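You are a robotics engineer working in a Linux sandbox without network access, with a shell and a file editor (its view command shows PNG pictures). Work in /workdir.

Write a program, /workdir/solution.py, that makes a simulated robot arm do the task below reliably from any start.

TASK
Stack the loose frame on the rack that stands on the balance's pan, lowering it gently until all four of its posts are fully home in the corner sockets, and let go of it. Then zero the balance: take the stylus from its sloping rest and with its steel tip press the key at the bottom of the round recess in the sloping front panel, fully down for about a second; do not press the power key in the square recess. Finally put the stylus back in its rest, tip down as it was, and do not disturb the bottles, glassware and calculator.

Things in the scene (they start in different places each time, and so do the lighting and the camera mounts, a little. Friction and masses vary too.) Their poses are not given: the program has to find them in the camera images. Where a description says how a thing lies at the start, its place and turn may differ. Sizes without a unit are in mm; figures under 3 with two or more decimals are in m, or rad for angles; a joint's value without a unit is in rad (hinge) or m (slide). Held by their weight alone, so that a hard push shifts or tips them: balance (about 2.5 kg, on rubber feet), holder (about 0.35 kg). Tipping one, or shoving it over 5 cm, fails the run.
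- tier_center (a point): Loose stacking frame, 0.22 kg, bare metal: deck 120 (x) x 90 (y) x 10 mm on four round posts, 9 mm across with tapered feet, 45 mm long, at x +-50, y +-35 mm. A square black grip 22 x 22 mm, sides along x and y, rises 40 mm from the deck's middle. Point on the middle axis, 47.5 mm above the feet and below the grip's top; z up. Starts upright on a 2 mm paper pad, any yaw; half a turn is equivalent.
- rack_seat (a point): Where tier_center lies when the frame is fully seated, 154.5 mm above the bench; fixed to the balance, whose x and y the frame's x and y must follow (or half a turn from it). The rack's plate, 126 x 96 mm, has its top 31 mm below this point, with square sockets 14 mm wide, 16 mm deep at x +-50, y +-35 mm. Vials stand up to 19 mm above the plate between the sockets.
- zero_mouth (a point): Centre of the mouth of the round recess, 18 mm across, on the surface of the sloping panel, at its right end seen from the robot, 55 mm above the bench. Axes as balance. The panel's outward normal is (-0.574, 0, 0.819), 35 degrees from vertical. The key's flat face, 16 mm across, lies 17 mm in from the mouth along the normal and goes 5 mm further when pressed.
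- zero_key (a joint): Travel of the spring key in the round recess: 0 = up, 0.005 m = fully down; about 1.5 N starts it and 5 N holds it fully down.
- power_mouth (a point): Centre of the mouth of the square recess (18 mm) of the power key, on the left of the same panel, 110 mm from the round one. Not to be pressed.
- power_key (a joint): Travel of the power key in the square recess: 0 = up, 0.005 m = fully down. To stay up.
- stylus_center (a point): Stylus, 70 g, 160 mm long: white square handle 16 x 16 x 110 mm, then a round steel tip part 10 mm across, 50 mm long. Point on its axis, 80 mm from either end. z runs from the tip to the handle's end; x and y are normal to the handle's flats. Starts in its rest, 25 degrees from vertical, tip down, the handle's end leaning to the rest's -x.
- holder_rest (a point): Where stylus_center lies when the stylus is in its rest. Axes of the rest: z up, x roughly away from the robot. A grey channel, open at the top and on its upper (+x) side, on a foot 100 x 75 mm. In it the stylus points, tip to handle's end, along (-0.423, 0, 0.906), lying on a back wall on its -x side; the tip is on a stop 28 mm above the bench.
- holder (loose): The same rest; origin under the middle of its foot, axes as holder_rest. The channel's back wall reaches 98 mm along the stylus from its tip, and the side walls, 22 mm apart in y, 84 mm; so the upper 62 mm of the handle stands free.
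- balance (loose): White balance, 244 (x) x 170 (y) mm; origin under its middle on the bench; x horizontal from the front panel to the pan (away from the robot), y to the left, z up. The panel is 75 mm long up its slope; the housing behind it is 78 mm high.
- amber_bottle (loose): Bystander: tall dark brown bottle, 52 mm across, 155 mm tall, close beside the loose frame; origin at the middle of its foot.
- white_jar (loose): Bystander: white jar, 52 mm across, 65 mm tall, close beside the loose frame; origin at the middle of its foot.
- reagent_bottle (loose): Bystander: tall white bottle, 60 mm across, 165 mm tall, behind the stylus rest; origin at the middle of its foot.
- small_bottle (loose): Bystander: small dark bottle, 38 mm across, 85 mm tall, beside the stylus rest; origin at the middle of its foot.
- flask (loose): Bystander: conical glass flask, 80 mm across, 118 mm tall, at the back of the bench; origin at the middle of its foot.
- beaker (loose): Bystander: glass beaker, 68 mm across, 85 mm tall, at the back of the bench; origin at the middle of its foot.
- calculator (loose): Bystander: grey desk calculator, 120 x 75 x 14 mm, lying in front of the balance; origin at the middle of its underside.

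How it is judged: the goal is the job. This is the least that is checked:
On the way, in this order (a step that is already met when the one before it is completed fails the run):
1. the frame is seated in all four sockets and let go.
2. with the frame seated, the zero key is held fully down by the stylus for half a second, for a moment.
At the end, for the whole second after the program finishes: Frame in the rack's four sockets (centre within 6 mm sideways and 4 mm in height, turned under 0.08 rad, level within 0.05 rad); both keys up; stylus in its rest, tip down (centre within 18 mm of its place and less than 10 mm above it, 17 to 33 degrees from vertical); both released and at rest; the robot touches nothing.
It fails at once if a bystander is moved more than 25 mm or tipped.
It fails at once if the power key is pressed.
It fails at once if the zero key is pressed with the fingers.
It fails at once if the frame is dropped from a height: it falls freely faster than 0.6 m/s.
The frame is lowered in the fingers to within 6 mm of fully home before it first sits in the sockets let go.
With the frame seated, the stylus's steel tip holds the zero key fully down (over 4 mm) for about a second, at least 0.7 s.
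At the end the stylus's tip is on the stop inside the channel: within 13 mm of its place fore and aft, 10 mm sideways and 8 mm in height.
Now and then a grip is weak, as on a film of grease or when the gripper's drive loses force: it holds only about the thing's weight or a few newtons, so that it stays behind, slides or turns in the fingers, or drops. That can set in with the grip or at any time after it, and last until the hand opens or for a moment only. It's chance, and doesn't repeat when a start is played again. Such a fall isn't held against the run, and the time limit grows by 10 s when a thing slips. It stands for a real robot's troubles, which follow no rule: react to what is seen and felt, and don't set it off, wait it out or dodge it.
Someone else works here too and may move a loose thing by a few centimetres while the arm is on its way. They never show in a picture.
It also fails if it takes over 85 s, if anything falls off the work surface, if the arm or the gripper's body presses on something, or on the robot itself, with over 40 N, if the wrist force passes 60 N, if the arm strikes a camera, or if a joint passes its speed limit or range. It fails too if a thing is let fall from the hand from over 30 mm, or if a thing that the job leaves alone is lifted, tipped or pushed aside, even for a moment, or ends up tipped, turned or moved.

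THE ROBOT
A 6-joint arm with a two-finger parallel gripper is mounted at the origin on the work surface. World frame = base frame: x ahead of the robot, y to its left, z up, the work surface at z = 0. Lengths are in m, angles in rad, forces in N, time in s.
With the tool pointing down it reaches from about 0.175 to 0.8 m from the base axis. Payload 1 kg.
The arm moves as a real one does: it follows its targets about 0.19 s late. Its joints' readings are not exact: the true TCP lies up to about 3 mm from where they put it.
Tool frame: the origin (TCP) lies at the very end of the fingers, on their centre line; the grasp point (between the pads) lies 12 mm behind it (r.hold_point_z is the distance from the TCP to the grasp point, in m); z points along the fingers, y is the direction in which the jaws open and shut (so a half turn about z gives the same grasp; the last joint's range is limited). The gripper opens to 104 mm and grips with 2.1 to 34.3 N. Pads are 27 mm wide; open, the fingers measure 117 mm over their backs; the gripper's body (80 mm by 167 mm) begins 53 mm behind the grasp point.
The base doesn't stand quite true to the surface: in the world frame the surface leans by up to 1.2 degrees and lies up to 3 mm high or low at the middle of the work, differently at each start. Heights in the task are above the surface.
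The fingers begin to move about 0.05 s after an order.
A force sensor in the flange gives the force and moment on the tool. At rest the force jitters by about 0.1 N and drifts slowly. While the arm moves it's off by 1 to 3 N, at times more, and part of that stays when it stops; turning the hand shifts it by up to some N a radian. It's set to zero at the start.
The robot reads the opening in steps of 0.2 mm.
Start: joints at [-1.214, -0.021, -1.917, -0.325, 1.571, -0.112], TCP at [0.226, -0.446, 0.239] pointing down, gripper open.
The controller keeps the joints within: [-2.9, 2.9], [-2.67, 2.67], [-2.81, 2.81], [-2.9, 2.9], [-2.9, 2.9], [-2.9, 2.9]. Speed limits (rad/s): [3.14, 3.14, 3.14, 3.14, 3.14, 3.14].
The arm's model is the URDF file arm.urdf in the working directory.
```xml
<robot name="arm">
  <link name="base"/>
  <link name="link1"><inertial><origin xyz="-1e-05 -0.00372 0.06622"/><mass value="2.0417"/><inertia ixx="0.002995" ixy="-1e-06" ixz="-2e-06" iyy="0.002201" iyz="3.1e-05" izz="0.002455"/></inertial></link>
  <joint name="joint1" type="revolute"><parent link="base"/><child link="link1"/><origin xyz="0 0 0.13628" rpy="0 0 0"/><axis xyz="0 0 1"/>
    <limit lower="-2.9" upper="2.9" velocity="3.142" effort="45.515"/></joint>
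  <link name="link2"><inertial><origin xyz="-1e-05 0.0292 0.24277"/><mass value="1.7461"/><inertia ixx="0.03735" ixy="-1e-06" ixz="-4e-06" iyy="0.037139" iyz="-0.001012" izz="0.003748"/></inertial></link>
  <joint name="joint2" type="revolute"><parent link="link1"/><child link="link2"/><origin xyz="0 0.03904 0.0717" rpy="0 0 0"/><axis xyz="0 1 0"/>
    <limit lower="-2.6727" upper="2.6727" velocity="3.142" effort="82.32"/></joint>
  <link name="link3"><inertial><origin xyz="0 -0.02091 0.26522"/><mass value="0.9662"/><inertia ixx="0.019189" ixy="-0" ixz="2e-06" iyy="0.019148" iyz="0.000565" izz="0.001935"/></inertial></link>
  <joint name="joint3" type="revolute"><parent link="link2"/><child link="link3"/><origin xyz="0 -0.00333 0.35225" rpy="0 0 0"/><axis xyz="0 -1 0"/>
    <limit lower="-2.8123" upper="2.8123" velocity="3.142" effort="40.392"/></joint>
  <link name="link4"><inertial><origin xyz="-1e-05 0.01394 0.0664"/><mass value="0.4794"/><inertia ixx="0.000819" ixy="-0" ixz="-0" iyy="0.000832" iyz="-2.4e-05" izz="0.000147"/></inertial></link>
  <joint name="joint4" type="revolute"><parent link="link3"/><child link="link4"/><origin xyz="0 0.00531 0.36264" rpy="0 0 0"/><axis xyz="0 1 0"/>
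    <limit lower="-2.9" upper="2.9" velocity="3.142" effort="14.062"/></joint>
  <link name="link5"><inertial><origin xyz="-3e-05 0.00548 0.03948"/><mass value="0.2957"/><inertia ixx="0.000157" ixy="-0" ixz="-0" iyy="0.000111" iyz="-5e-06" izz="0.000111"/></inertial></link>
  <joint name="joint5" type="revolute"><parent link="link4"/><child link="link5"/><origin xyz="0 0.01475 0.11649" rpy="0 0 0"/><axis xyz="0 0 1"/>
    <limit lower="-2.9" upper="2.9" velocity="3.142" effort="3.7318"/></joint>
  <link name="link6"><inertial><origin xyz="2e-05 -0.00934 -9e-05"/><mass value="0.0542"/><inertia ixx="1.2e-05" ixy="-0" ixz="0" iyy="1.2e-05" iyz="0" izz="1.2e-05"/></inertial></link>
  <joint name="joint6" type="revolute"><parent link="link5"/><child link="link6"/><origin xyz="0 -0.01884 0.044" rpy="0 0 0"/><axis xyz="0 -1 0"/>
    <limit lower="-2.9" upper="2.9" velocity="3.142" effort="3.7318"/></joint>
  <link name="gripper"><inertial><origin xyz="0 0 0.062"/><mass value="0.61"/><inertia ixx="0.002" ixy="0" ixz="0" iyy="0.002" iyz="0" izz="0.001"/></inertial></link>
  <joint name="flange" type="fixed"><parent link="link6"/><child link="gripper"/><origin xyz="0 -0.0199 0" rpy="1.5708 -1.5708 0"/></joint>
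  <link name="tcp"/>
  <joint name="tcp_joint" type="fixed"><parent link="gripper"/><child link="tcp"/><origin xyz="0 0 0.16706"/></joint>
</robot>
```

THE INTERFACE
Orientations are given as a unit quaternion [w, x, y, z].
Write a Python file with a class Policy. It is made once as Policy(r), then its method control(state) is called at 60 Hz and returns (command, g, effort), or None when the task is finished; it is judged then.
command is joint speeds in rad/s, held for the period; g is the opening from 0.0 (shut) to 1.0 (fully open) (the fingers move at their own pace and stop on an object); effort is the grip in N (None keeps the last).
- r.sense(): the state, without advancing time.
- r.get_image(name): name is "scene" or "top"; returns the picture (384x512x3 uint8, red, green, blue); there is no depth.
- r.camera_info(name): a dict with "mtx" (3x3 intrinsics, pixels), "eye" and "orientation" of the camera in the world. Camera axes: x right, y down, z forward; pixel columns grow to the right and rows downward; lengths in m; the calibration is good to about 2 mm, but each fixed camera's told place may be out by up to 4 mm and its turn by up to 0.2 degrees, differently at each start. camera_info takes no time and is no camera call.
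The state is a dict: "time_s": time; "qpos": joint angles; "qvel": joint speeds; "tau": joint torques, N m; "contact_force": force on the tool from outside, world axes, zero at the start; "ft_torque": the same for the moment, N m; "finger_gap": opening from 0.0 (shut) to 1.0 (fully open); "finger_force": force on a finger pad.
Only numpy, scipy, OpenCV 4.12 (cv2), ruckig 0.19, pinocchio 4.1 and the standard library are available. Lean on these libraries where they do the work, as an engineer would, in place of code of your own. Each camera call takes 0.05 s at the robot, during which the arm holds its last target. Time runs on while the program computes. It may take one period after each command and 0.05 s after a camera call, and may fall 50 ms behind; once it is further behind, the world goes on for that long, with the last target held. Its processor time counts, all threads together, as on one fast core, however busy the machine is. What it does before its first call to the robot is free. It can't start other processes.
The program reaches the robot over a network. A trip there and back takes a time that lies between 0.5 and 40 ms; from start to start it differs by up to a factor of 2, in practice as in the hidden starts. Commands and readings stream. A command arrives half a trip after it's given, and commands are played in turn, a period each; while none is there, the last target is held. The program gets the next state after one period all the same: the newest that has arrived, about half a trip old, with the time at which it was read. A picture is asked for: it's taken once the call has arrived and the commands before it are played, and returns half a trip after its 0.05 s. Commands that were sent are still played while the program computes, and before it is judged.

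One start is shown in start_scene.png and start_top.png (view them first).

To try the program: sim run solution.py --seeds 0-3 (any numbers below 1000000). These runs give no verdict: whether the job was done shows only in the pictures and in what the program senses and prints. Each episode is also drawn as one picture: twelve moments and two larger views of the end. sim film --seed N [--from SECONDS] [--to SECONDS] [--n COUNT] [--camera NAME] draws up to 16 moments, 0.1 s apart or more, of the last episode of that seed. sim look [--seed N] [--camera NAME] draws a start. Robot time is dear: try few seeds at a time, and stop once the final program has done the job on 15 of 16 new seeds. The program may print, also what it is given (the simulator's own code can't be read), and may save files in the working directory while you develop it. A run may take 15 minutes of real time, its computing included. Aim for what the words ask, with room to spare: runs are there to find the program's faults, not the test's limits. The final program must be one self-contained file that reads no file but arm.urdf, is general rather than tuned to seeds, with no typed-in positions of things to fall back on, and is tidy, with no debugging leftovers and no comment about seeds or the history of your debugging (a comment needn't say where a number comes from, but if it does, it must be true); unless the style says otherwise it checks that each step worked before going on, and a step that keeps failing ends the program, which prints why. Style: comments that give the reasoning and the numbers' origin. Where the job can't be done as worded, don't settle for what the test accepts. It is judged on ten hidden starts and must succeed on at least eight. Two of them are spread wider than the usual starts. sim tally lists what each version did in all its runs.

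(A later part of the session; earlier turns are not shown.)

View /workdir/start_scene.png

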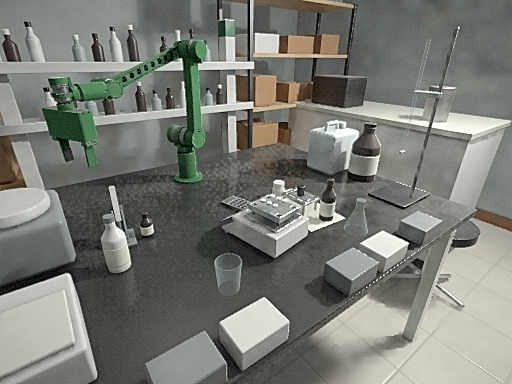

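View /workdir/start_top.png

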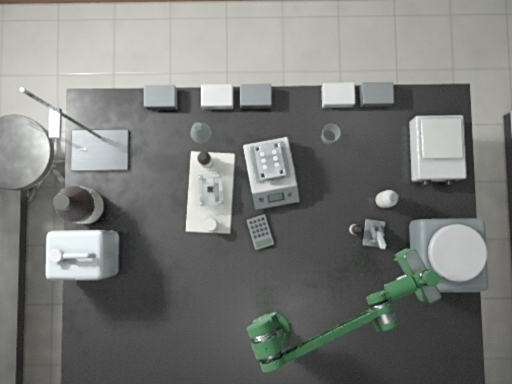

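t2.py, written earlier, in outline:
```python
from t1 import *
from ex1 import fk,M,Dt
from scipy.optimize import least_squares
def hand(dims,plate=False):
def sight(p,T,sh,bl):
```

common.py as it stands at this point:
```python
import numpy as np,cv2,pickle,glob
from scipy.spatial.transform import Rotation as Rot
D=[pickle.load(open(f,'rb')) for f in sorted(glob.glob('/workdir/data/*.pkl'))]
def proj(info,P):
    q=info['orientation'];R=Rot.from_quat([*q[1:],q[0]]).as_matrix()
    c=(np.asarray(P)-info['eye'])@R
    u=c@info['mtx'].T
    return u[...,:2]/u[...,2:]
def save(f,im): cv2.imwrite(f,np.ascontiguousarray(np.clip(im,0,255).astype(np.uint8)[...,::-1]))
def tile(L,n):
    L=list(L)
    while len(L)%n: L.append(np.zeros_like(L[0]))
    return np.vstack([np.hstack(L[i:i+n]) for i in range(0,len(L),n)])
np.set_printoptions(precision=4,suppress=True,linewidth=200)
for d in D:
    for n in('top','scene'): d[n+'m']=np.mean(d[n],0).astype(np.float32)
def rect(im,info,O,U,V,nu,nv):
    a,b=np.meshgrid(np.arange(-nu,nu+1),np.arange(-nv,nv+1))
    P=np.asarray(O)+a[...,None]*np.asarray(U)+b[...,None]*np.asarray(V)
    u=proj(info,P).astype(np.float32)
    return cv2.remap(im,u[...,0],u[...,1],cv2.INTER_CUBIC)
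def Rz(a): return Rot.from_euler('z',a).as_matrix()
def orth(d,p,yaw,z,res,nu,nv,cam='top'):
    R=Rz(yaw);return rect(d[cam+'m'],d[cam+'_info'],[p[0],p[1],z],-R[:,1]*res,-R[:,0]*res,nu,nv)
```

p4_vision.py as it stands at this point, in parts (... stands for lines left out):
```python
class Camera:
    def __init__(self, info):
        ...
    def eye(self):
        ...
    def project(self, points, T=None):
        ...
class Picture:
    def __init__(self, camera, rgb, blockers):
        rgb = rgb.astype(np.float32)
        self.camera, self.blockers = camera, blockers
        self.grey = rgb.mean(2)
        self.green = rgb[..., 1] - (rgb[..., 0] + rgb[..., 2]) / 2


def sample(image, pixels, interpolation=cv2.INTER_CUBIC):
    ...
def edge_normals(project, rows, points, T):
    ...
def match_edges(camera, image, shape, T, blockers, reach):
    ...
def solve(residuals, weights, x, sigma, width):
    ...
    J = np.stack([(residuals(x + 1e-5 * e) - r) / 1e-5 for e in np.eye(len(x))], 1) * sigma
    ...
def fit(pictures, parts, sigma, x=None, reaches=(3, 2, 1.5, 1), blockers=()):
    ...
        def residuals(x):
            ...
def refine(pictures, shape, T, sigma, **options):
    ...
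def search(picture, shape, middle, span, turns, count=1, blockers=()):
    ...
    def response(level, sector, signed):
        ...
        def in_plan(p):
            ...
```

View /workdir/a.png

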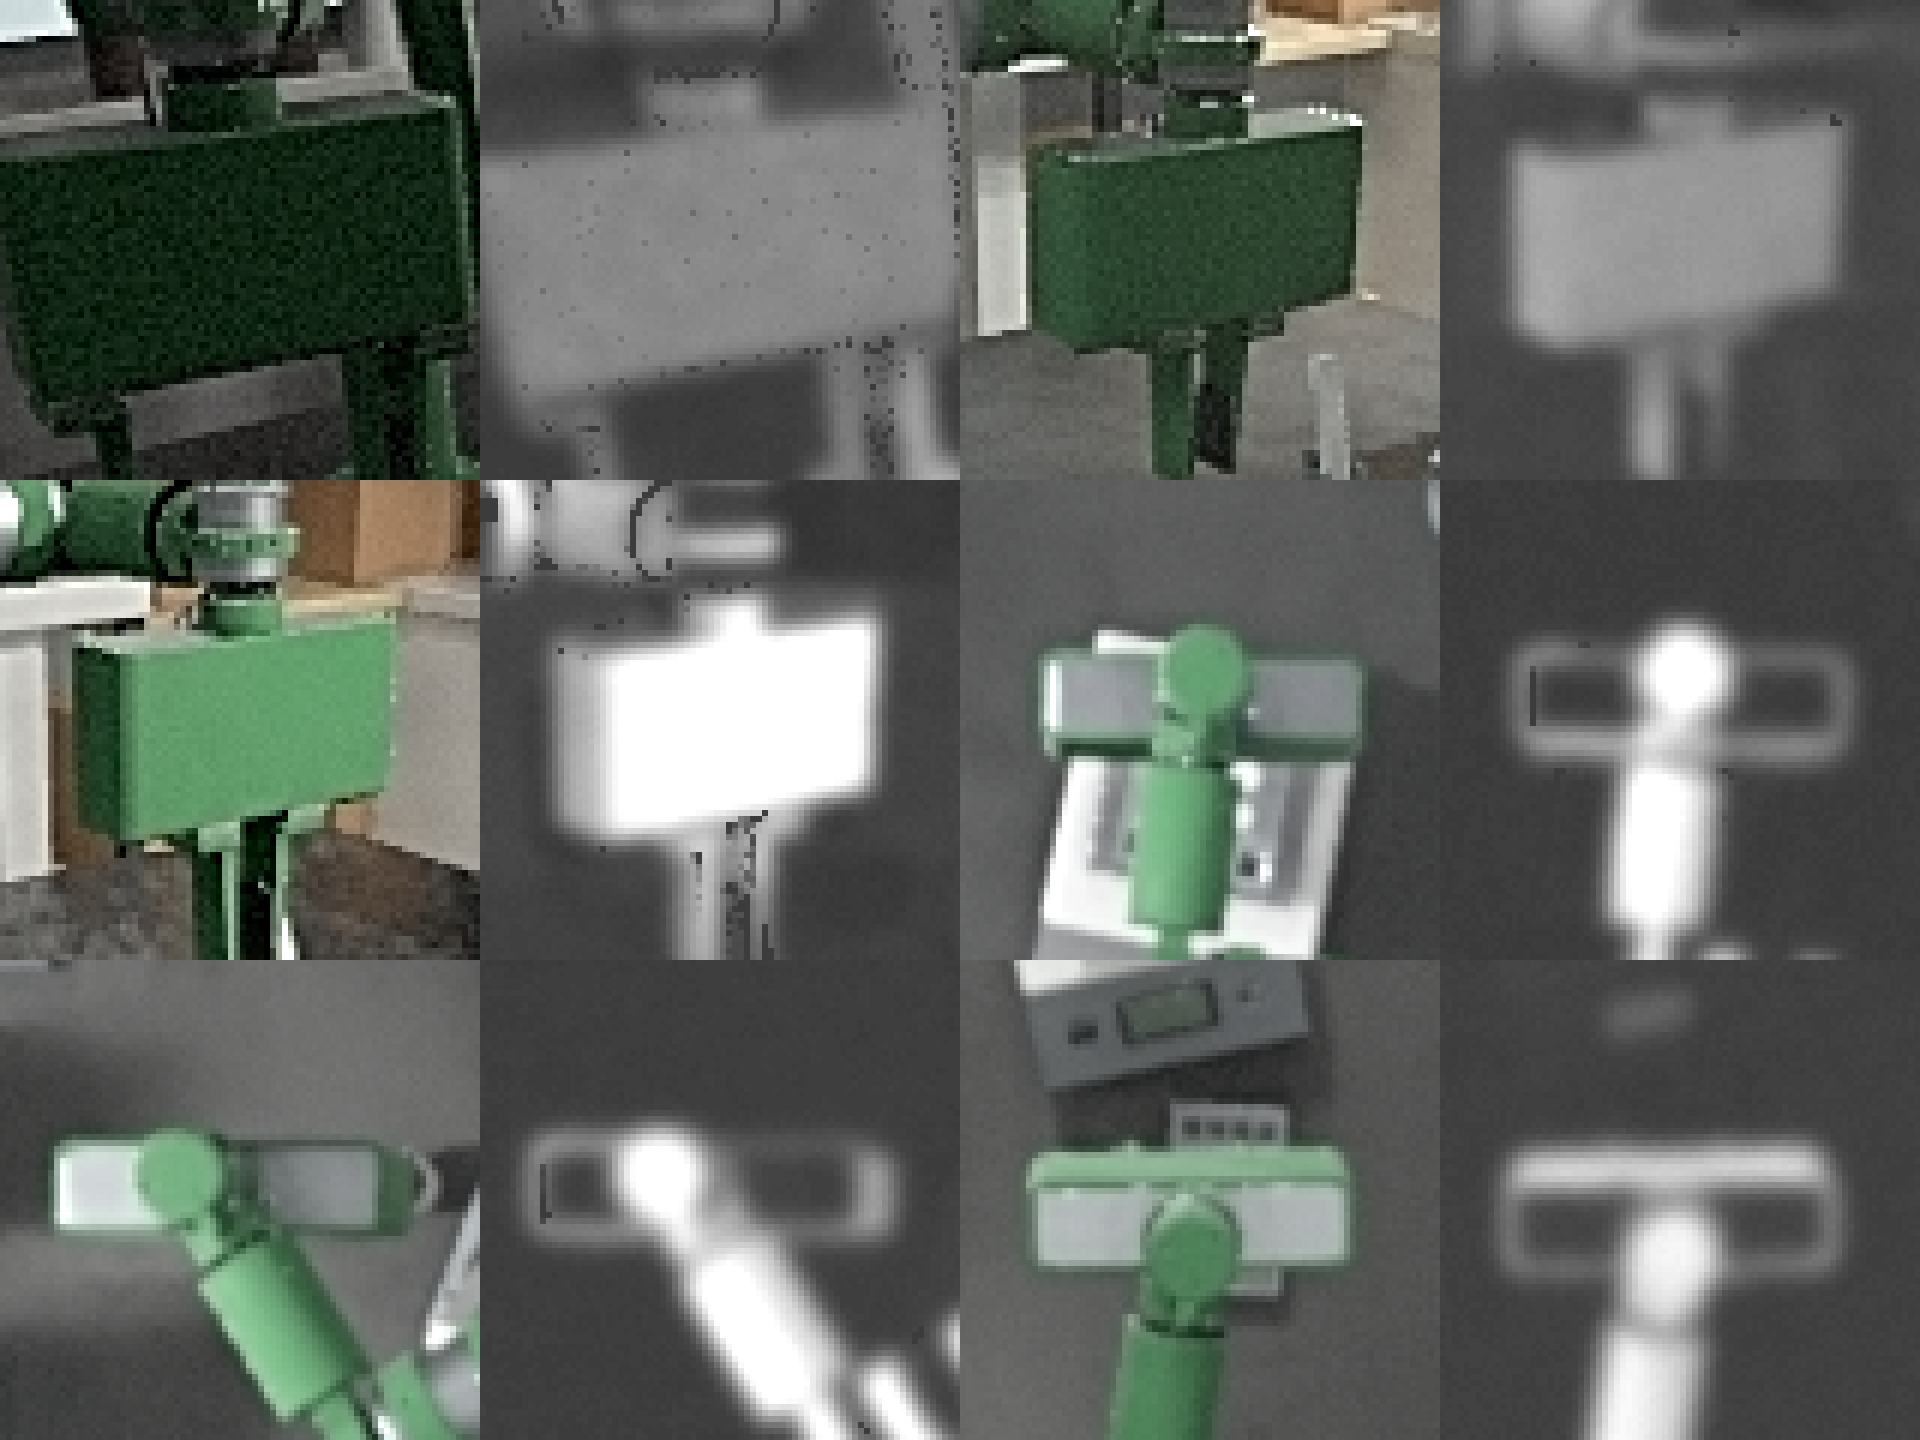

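```bash
cd /workdir; sed -i 's/self.grey = rgb.mean(2)/self.grey = cv2.cvtColor(rgb, cv2.COLOR_RGB2GRAY)/' p4_vision.py; cat > t3.py <<'E'
from t2 import *
def hand(d,n):
    a,b,z0,z1,pa,pb,rc,zc=d
    s=Shape()
    up=pose(pitch=np.pi)
    if n=='top':
        s.prism(rectangle(-a,a,-b,b),z0+.5,z1).mark(rectangle(-pa,pa,-pb,pb),-z0,1,up)
        k=np.arange(16)*np.pi/8
        s.mark(np.c_[np.cos(k),np.sin(k)]*rc,-zc,0,up).prism(circle(0,0,54),zc+1,-168)
    else:
        s.prism(rectangle(-a,a,-b,b),z0,z1,0,ends=(False,True))
        s.mark(rectangle(-a,a,-b,b),-z0+.2,0,up).prism(circle(0,0,50),zc,-166)
    return s.prism(rectangle(-58,-22,-16,16),-105,-62)
sh=np.stack(np.meshgrid(*[np.arange(-4,4.01,.25)]*2),-1).reshape(-1,2)
def score(p,T,s,bl,S=sh):
    rows,pts=s.outline(T,p.camera.eye,bl);u,n,al=edge_normals(p.camera.project,rows,pts,T)
    g=u[:,None]+S;f=sample(p.grey,g-.5*n[:,None])-sample(p.grey,g+.5*n[:,None])
    f=np.where(rows[:,15:16]==0,abs(f),f);w=rows[:,16]*np.linalg.norm(al,axis=1)
    v=w@(f/(abs(f)+25))/w.sum();return v.max(),S[v.argmax()]
Ps={n:[] for n in('top','scene')}
for log,shots,info in EX:
    for st,im in shots:
        T=fk(st['qpos']);bl=[(LINK4,Dt.oMi[4].homogeneous.copy())]
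        for n in Ps: Ps[n].append((Picture(Camera(info[n]),im[n],bl),T,bl,im[n]))
if __name__=='__main__':
 for n,d,idx in(('top',[23,81,-164,-81,20,78,24,-262],[4,5,6,7,2]),('scene',[23,81,-164,-81,20,78,24,-262],[0,1,2,3])):
  d=np.array(d,float)
  def f(d):
    s=hand(d,n);return np.mean([score(p,T,s,bl,sh[::1])[0] for p,T,bl,_ in Ps[n]])
  for rep in range(2):
    for i in idx:
        st=np.arange(-2,2.1,1)*(4 if i==7 or (i==2 and n=='top') else 1)/(1+rep);v=[f(d+np.eye(8)[i]*k) for k in st];print(n,i,d[i],np.round(v,3));d[i]+=st[np.argmax(v)]
  s=hand(d,n);L=[];R=[]
  for p,T,bl,im in Ps[n]:
    v,S=score(p,T,s,bl);dep=(T[:3,3]-T[:3,2]*.15-p.camera.eye)@p.camera.T[:3,2];o=S*dep/p.camera.K[0,0];R.append([v,*S,*o*1e3])
    L.append(draw(p,im,[(s,shifted(T,p.camera.T[:3,:2]@o))],T[:3,3]-T[:3,2]*.14,36 if n=='top' else 45))
  print(d);print(np.round(R,2));save(n+'.png',tile(L[:24],6))
E
time python3 t3.py
```

View /workdir/top.png

```text
top 4 20.0 [0.407 0.425 0.428 0.413 0.388]
top 5 78.0 [0.403 0.415 0.428 0.435 0.435]
top 6 24.0 [0.458 0.449 0.435 0.423 0.412]
top 7 -262.0 [0.434 0.446 0.458 0.469 0.475]
top 2 -164.0 [0.477 0.478 0.475 0.469 0.459]
top 4 20.0 [0.479 0.48  0.478 0.47  0.46 ]
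top 5 79.0 [0.472 0.477 0.48  0.481 0.481]
top 6 22.0 [0.478 0.481 0.481 0.48  0.478]
top 7 -254.0 [0.479 0.481 0.481 0.481 0.48 ]
top 2 -168.0 [0.481 0.481 0.481 0.481 0.48 ]
[  23.    81.  -170.   -81.    19.5   79.5   22.  -254. ]
[[ 0.56  0.   -1.75  0.   -5.33]
 [ 0.44 -0.5  -1.75 -1.54 -5.38]
 [ 0.39  0.5  -1.5   1.54 -4.61]
 [ 0.45  0.5  -2.    1.54 -6.15]
 [ 0.43  0.5  -2.    1.54 -6.15]
 [ 0.42 -0.25 -1.75 -0.78 -5.48]
 [ 0.38  1.   -2.25  3.13 -7.05]
 [ 0.47 -0.5  -2.5  -1.55 -7.73]
 [ 0.51  0.   -2.75  0.   -8.54]
 [ 0.51 -0.25 -2.25 -0.78 -6.99]
 [ 0.48  0.   -1.5   0.   -4.65]
 [ 0.58 -1.   -1.   -2.99 -2.99]
 [ 0.47 -0.25 -1.   -0.76 -3.02]
 [ 0.48  0.   -1.    0.   -3.02]
 [ 0.49  0.   -0.75  0.   -2.27]
 [ 0.47  0.25 -0.75  0.76 -2.27]
 [ 0.48 -0.75 -1.   -2.31 -3.09]
 [ 0.44  0.75 -1.5   2.31 -4.63]
 [ 0.49 -0.75 -1.75 -2.29 -5.33]
 [ 0.55 -0.25 -1.75 -0.77 -5.37]
 [ 0.55 -0.5  -1.75 -1.53 -5.37]
 [ 0.53 -0.5  -1.   -1.52 -3.05]
 [ 0.49 -3.    1.   -9.14  3.05]
 [ 0.46 -2.25  1.5  -6.9   4.6 ]
 [ 0.34 -2.5   2.25 -7.67  6.9 ]
 [ 0.49 -2.5   0.75 -7.67  2.3 ]
 [ 0.47 -2.25  1.   -6.9   3.07]
 [ 0.53 -1.5   1.5  -4.69  4.69]
 [ 0.49 -2.    1.   -6.25  3.13]
 [ 0.51 -1.75  0.5  -5.41  1.55]
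 [ 0.52 -1.75  0.5  -5.44  1.55]
 [ 0.53 -2.    0.25 -6.21  0.78]
 [ 0.46 -2.5   1.25 -7.75  3.87]]
scene 0 23.0 [0.548 0.548 0.535 0.524 0.519]
scene 1 81.0 [0.544 0.548 0.548 0.542 0.529]
scene 2 -164.0 [0.54  0.545 0.548 0.546 0.537]
scene 3 -81.0 [0.538 0.545 0.548 0.546 0.542]
scene 0 22.0 [0.548 0.55  0.548 0.542 0.535]
scene 1 81.0 [0.546 0.549 0.55  0.55  0.548]
scene 2 -164.0 [0.548 0.549 0.55  0.549 0.547]
scene 3 -81.0 [0.547 0.549 0.55  0.55  0.549]
[  21.5   81.5 -164.   -81.    20.    78.    24.  -262. ]
[[  0.49  -0.25   0.    -0.72   0.  ]
 [  0.51  -0.5    0.25  -1.08   0.54]
 [  0.54  -0.75  -0.5   -1.62  -1.08]
 [  0.55  -0.25  -0.25  -0.54  -0.54]
 [  0.53  -0.75   0.    -1.62   0.  ]
 [  0.5   -0.25   0.25  -0.7    0.7 ]
 [  0.45  -1.5   -0.25  -4.19  -0.7 ]
 [  0.49  -0.25  -1.    -0.86  -3.42]
 [  0.5    0.5   -1.     1.88  -3.75]
 [  0.62  -0.25  -0.5   -0.94  -1.88]
 [  0.49   0.     0.25   0.     0.68]
 [  0.53  -1.75  -2.75  -4.94  -7.76]
 [  0.5    0.5   -3.     1.07  -6.39]
 [  0.55  -2.    -3.25  -4.26  -6.93]
 [  0.51  -1.75  -3.    -3.73  -6.39]
 [  0.55  -2.    -2.75  -4.26  -5.86]
 [  0.59  -1.25  -2.25  -3.47  -6.25]
 [  0.54  -1.25  -2.25  -3.47  -6.25]
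 [  0.59  -0.5   -3.    -1.7  -10.19]
 [  0.65   0.25  -2.75   0.94 -10.31]
 [  0.69   0.    -2.5    0.    -9.37]
 [  0.58  -2.5   -2.5   -6.69  -6.69]
 [  0.57  -0.75   0.5   -2.12   1.41]
 [  0.58  -1.     0.25  -2.13   0.53]
 [  0.56  -1.     0.5   -2.14   1.07]
 [  0.5   -0.5    1.    -1.07   2.14]
 [  0.63  -1.25   0.5   -2.67   1.07]
 [  0.47   0.     0.25   0.     0.7 ]
 [  0.5   -0.25   0.    -0.7    0.  ]
 [  0.63  -0.25  -0.25  -0.86  -0.86]
 [  0.63   0.25  -0.25   0.95  -0.95]
 [  0.64   0.    -0.25   0.    -0.95]
 [  0.53  -1.25   0.    -3.35   0.  ]]

real	0m11.200s
user	0m11.459s
sys	0m0.345s
```

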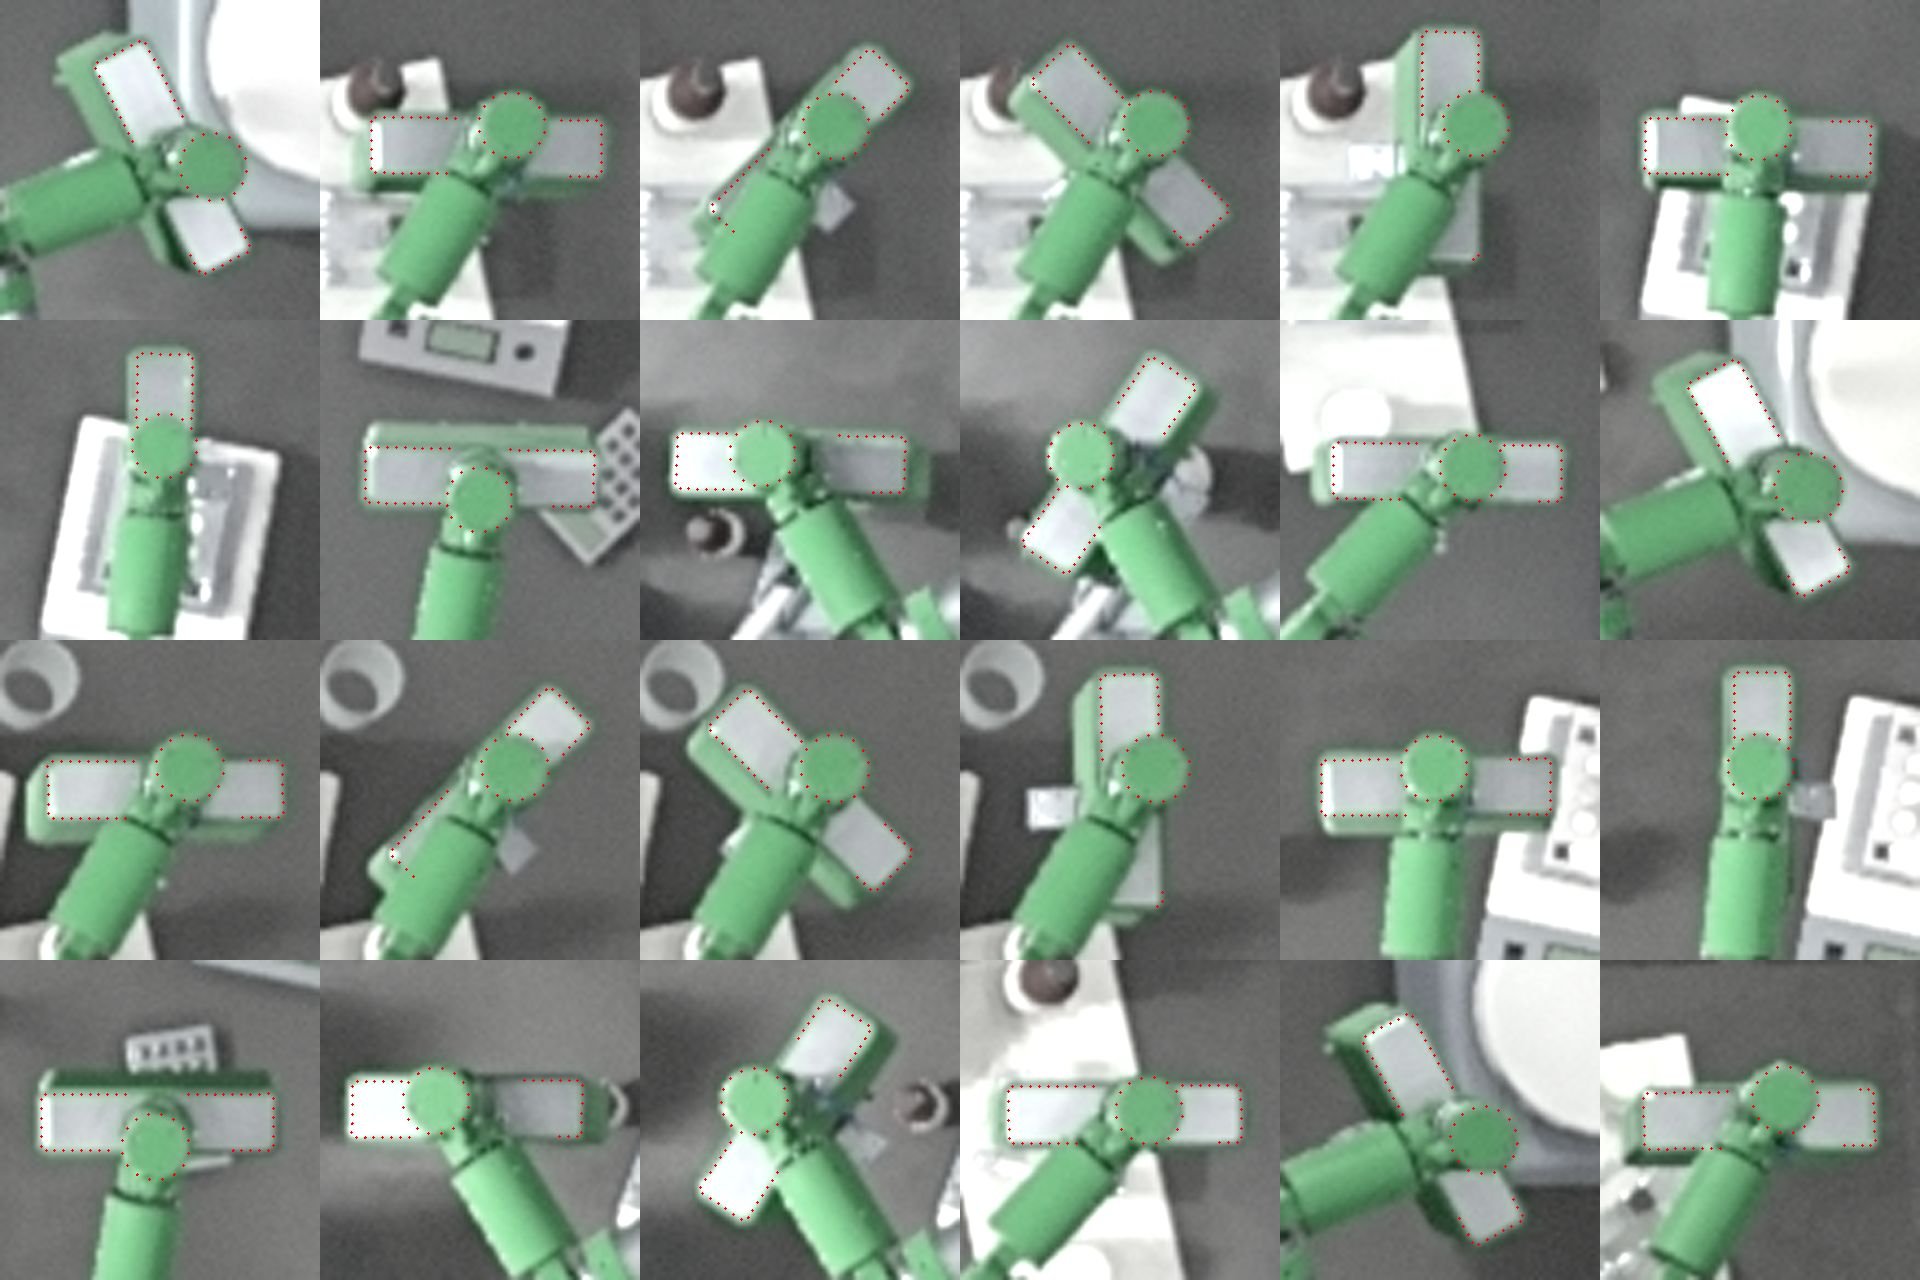

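```bash
cd /workdir; cat > an2.py <<'E'
from common import *
from scipy.optimize import least_squares
from scipy.signal import lfilter
for f in sorted(glob.glob('ex/*.pkl')):
    log,shots,info=pickle.load(open(f,'rb'))
    t=np.array([l[0]['time_s'] for l in log]);Q=np.array([l[0]['qpos'] for l in log]);C=np.array([l[1] for l in log])
    tt=np.arange(0,t[-1],.002)
    for j in(0,1,2,5):
        c=np.interp(tt,t,C[:,j])
        def res(x):
            y=c-c[0]
            for tau in x[1:3]:
                a=np.exp(-.002/tau);y=lfilter([1-a],[1,-a],y)
            return np.interp(t-x[0],tt,y)+c[0]+x[3]-Q[:,j]
        r=least_squares(res,[.05,.1,.03,0],bounds=([0,.001,.001,-1],[1,1,1,1]));print(j,r.x,r.fun.std())
    print(np.diff(t)[:8], log[-1][0]['finger_gap'])
G=np.array([l[0]['finger_gap'] for l in log]);i=np.argmax(G<.99);print(G[i-2:i+50:3])
E
python3 an2.py; python3 -c "
import ruckig;print([a for a in dir(ruckig.Trajectory) if a[0]!='_'])"
```

```bash
cd /workdir; cat > t4.py <<'E'
from t3 import *
F=pickle.load(open('found.pkl','rb'));L=[]
dd=[21.8,81.5,-164,-81,19.5,79.5,22,-254]
for k,(d,f) in enumerate(zip(D,F)):
    P=[Picture(Camera(d[n+'_info']),d[n+'m'],[]) for n in('top','scene')]
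    T=fk(d['st']['qpos']);bl=[(LINK4,Dt.oMi[4].homogeneous.copy())];SS=[]
    for n,p in zip(('top','scene'),P):
        v,S=score(p,T,hand(dd,n),bl);c=p.camera;SS+=list(S)
        c.K=c.K.copy();c.K[:2,2]+=S
    Tb,q=refine(P,BALANCE,f['bal'],[.01,.01,.008,.012,.012,.05],reaches=(4,3,2,1.5,1))
    Tr,q2=refine(P,FULL_REST,f['rest'],[.01,.01,.01,.012,.012,.05],reaches=(4,3,2,1.5,1))
    pred=(Tb[2,3]-Tb[:2,2]@(Tr[:2,3]-Tb[:2,3]))
    print(k,np.array(SS),Tb[2,3].round(4),Tb[:2,2],q.round(2),'rest z',Tr[2,3].round(4),pred.round(4),q2.round(2),'mid',(Tb[2,3]-Tb[:2,2]@([.5,0]-Tb[:2,3])).round(4))
    L.append(draw(P[1],d['scenem'],[(BALANCE,Tb)],apply(Tb,[-.03,0,.06]),52,480,1))
save('a.png',tile(L[:12],4))
E
python3 t4.py
```

View /workdir/a.png

```text
0 [ 0.0615  0.0723  0.0723 -0.0024] 0.001268474933866365
1 [ 0.0559  0.1039  0.0468 -0.0012] 0.0010567775713603777
2 [0.09   0.1179 0.001  0.0039] 0.001063582082220479
5 [0.0504 0.0774 0.0774 0.0001] 0.001522609028093544
[0.1333 0.0167 0.0167 0.0166 0.0167 0.0167 0.0166 0.0167] 0.5
0 [ 0.0615  0.0723  0.0722 -0.0023] 0.0012658072394339931
1 [0.0605 0.1078 0.0391 0.0001] 0.0010976227919191437
2 [0.09   0.1179 0.001  0.0039] 0.0010650081836226285
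5 [0.0504 0.0774 0.0774 0.0002] 0.0015193465520381678
[0.125  0.0167 0.0166 0.0167 0.0167 0.0166 0.0167 0.0167] 0.5
0 [0.0615 0.0719 0.0719 0.0018] 0.0014011039054557606
1 [0.0605 0.1079 0.0391 0.0001] 0.0010940229949377733
2 [0.09   0.1179 0.001  0.0039] 0.0010715228914540095
5 [0.0504 0.0774 0.0774 0.0003] 0.0015176773263505506
[0.125  0.0167 0.0166 0.0167 0.0167 0.0166 0.0167 0.0167] 0.5
[1.     0.9542 0.8498 0.7216 0.5879 0.4505 0.315  0.2399 0.2143 0.2051 0.2015 0.2015 0.1996 0.1996 0.1996 0.1996 0.1996 0.1996]
Traceback (most recent call last):
  File "<string>", line 2, in <module>
    import ruckig;print([a for a in dir(ruckig.Trajectory) if a[0]!='_'])
    ^^^^^^^^^^^^^
ImportError: libstdc++.so.6: cannot open shared object file: No such file or directory
```

```text
0 [-0.25 -0.75 -1.5  -2.75] -0.0037 [-0.0016 -0.01  ] [0.86 0.68] rest z 0.0006 0.0001 [0.72 0.64] mid -0.0024
1 [-2.5   0.75 -0.75  0.5 ] -0.0036 [0.0133 0.003 ] [0.82 0.49] rest z 0.0016 -0.0017 [0.89 0.53] mid -0.0023
2 [ 0.25 -1.75  0.    0.25] -0.001 [-0.0033 -0.0059] [0.86 0.56] rest z 0.0076 0.0008 [0.83 0.54] mid -0.0012
3 [ 1.75  0.25 -0.5  -0.25] -0.0037 [-0.0121  0.0103] [0.86 0.51] rest z -0.0046 -0.0058 [0.61 0.63] mid -0.0037
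4 [ 0.   1.  -1.5 -1. ] -0.0039 [-0.     -0.0024] [0.85 0.53] rest z -0.0062 -0.0047 [0.71 0.64] mid -0.0041
5 [ 0.25  1.75 -1.5  -1.75] -0.0008 [0.0055 0.0102] [0.85 0.57] rest z 0.0063 -0.0033 [0.79 0.5 ] mid 0.0005
6 [ 1.5   0.   -0.75 -0.75] -0.003 [ 0.0025 -0.0031] [0.9  0.52] rest z -0.001 -0.0034 [0.88 0.59] mid -0.0026
7 [0.75 0.25 0.25 0.25] -0.0057 [0.004 0.006] [0.94 0.56] rest z -0.002 -0.0029 [0.86 0.65] mid -0.0053
8 [ 1.    0.    0.25 -1.  ] 0.0009 [-0.0058 -0.0075] [0.87 0.54] rest z 0.0052 0.0023 [0.76 0.59] mid -0.0009
9 [-0.25 -1.25 -0.5  -0.75] -0.0027 [0.0078 0.0058] [0.9  0.58] rest z 0.0022 -0.0007 [0.86 0.67] mid -0.0028
10 [ 0.    0.5   0.75 -0.25] -0.0022 [ 0.0105 -0.0014] [0.86 0.58] rest z 0.0046 -0.0001 [0.72 0.55] mid -0.0005
11 [ 1.    1.75 -1.75 -0.5 ] -0.0045 [-0.0054  0.0067] [0.86 0.66] rest z -0.0003 -0.0029 [0.87 0.7 ] mid -0.0057
12 [-0.75  0.    1.    1.  ] 0.0022 [-0.0039  0.0081] [0.81 0.4 ] rest z -0.0014 -0.0016 [0.71 0.57] mid 0.002
13 [ 0.25 -0.75 -0.5  -0.5 ] -0.005 [ 0.0099 -0.0024] [0.84 0.51] rest z 0.0023 -0.0012 [0.78 0.53] mid -0.0031
14 [ 0.    1.   -0.75 -0.75] -0.0003 [0.0012 0.005 ] [0.85 0.51] rest z 0.0013 0.0017 [0.84 0.67] mid -0.0
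15 [-0.5   0.25 -1.75  0.  ] -0.0017 [-0.0056 -0.0099] [0.82 0.3 ] rest z -0.0018 -0.0057 [0.86 0.65] mid -0.0033
16 [2.   1.25 1.   0.5 ] 0.0017 [0.0075 0.0034] [0.84 0.44] rest z 0.0069 0.0031 [0.86 0.47] mid 0.0032
17 [-1.25  1.75 -1.25  0.  ] -0.0026 [-0.0068 -0.007 ] [0.85 0.55] rest z -0.0074 -0.0066 [0.82 0.55] mid -0.003
18 [-0.5  0.   1.   0.5] 0.0019 [-0.009  -0.0007] [0.84 0.54] rest z -0.0001 0.0001 [0.87 0.66] mid 0.0003
19 [-1.25 -1.25 -0.5  -1.5 ] -0.0048 [-0.0114 -0.005 ] [0.94 0.61] rest z 0.0009 -0.0083 [0.86 0.56] mid -0.0052
20 [ 2.25  0.5  -1.25 -0.25] -0.0 [-0.0031  0.0004] [0.85 0.66] rest z 0.0041 -0.0005 [0.86 0.77] mid -0.0006
21 [-1.5  -0.75 -1.25 -1.5 ] -0.0011 [0.0098 0.0073] [0.95 0.58] rest z 0.0118 0.0023 [0.89 0.56] mid -0.0009
22 [ 0.75  0.75  0.25 -1.25] -0.005 [0.0098 0.0035] [0.84 0.49] rest z 0.0006 -0.0008 [0.86 0.67] mid -0.0033
23 [ 1.25  0.5   0.5  -1.  ] 0.002 [-0.0033  0.0003] [0.84 0.56] rest z -0.0001 0.001 [0.75 0.53] mid 0.0014
```

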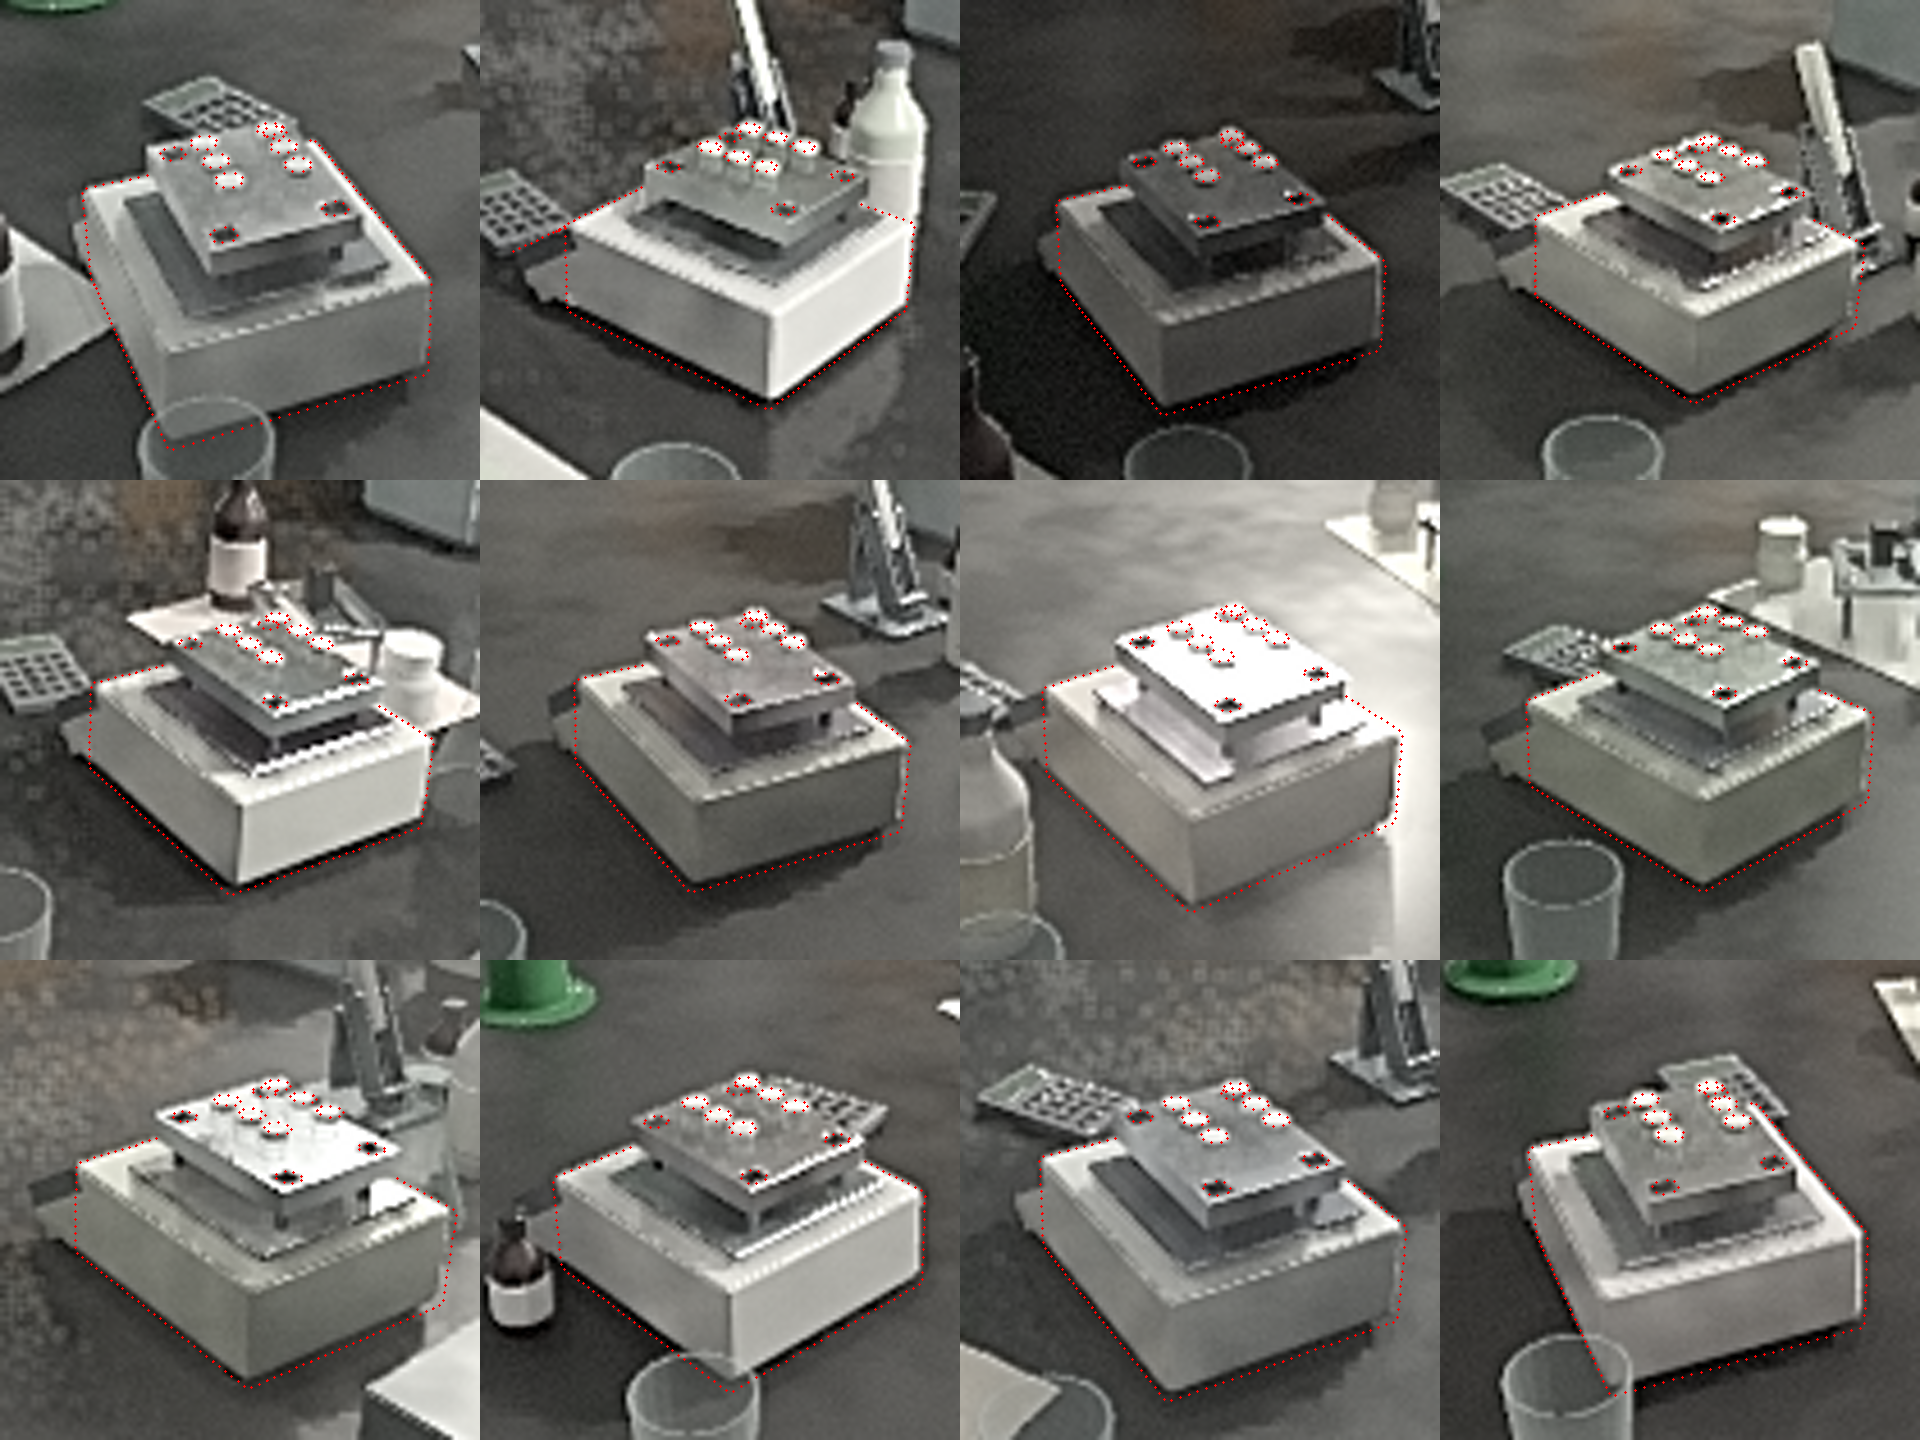

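```bash
cd /workdir; cat > t5.py <<'E'
from t3 import *
F=pickle.load(open('found.pkl','rb'))
dd=[21.8,81.5,-164,-81,19.5,79.5,22,-254];PP=[]
for k,(d,f) in enumerate(zip(D,F)):
    P=[Picture(Camera(d[n+'_info']),d[n+'m'],[]) for n in('top','scene')]
    T=fk(d['st']['qpos']);bl=[(LINK4,Dt.oMi[4].homogeneous.copy())]
    for n,p in zip(('top','scene'),P):
        v,S=score(p,T,hand(dd,n),bl);c=p.camera;c.K=c.K.copy();c.K[:2,2]+=S
    PP.append(P)
def bal(d):
    x0,x1,w,z0,z1,vh,vd,kx,pl,vy,vx,so=d
    PANEL = pose((kx* MM, 0, 55 * MM), pitch=-np.radians(35))
    B=(Shape().prism(rectangle(x0,x1,-w,w),z0,z1,1).prism(rectangle(-63, 63, -48, 48), PLATE_Z - 18, PLATE_Z).prism(rectangle(-65, 65, -65, 65), 78, 86)
     .mark(rectangle(pl, 37.5, -85, 85), 0, 1, PANEL, sides=[3]).mark(square(0, 55, 18), 0, -1, PANEL).mark(circle(0, -55, 18), 0, -1, PANEL))
    for c in CORNERS:B.mark(square(*c,so), PLATE_Z, -1, weight=2)
    for v in [(x, y) for x in (-vx, 0, vx) for y in (-vy, vy)]:B.mark(circle(*v,vd), PLATE_Z +vh, 1, weight=0.5)
    return B
def rest(d):
    fh,tx,tz,le,a,b,s=d
    return Shape().prism(rectangle(-a,a,-b,b), 0,fh, 1).prism(square(0, 0, s), 50, 160, 1, pose((tx*MM,0,tz*MM),pitch=-np.radians(le)), weight=2)
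def opt(mk,d,key,idx):
    d=np.array(d,float);sh=mk(d);Ts=[f[key] for f in F]
    for it in range(4):
        Ts=[refine(P,sh,T,[.01,.01,.01,.012,.012,.05],reaches=(4,3,2,1.5) if it==0 else (1.5,1))[0] for P,T in zip(PP,Ts)]
        H=0;g=0;mods=[mk(d+np.eye(len(d))[i]*.01) for i in idx]
        from scipy.spatial import cKDTree
        tree=cKDTree(sh.rows[:,:3]+sh.rows[:,6:9]*1e-9)
        for P,T in zip(PP,Ts):
            JJ=[];rr=[];ww=[]
            for p in P:
                m=match_edges(p.camera,p.grey,sh,T,[],1.5);ii=tree.query(m[0])[1]
                f=lambda pts,T:np.sum((p.camera.project(apply(T,pts))-m[1])*m[2],1);r=f(m[0],T)
                JJ.append(np.stack([(f(m[0],nudge(T,e*1e-5))-r)/1e-5 for e in np.eye(6)]+[(f(s.rows[ii,:3],T)-r)/.01 if len(s.rows)==len(sh.rows) else r*0 for s in mods],1));rr.append(r);ww.append(m[3]/(1+(r/.5)**2))
            J=np.vstack(JJ);r=np.concatenate(rr);w=np.concatenate(ww);A=J.T@(J*w[:,None]);b=J.T@(w*r);A[:6,:6]+=np.diag(1/np.array([.01,.01,.01,.012,.012,.05])**2)
            K=A[6:,:6]@inv(A[:6,:6]);H=H+A[6:,6:]-K@A[:6,6:];g=g+b[6:]-K@b[:6]
        d[idx]-=np.linalg.solve(H+np.eye(len(idx))*.1,g);sh=mk(d);print(d.round(2))
    return Ts
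Tb=opt(bal,[-104,82,85,8,78,19,17,-132.4,-37.5,22,24,14],'bal',list(range(12)))
Tr=opt(rest,[8,20,28,25,50,37.5,16],'rest',[0,1,4,5,6])
e=np.array([[b[2,3]-b[:2,2]@([.5,0]-b[:2,3]),r[2,3]-(b[2,3]-b[:2,2]@(r[:2,3]-b[:2,3])),*b[:2,2],*(r[:2,2]-b[:2,2])] for b,r in zip(Tb,Tr)]);print(e.mean(0),e.std(0))
# frame average
L=[]
for d,f,k in zip(D,F,range(99)):
    if k!=1: T=f['frame'];L.append(orth(d,T[:2,3],yaw_of(T),.057,.0002,300,400))
L=np.array(L);g=L.mean(3);gy,gx=np.gradient(g,axis=(1,2));m=np.hypot(gx,gy).mean(0);m=(m+m[::-1]+m[:,::-1]+m[::-1,::-1])
save('a.png',np.hstack([L.mean(0),np.dstack([m/m.max()*600]*3)]))
E
python3 t5.py
```

View /workdir/a.png

```text
[-102.14   81.94   85.44   12.4    79.1    19.77   17.25 -132.47  -38.14   22.02   23.95   13.33]
[-100.85   81.86   85.55   13.53   79.86   20.03   17.3  -132.46  -38.24   22.02   23.94   13.13]
[-100.33   81.82   85.57   13.9    80.18   20.12   17.31 -132.45  -38.25   22.02   23.94   13.07]
[-100.08   81.81   85.58   14.03   80.3    20.16   17.32 -132.44  -38.25   22.02   23.94   13.06]
[ 7.65 20.42 28.   25.   50.11 37.5  15.77]
[ 7.5  20.6  28.   25.   50.17 37.5  15.7 ]
[ 7.4  20.75 28.   25.   50.19 37.5  15.67]
[ 7.3  20.87 28.   25.   50.2  37.5  15.66]
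[-0.0031  0.0045 -0.0005  0.0048 -0.0056 -0.0059] [0.0021 0.0039 0.0121 0.0108 0.0129 0.0068]
```

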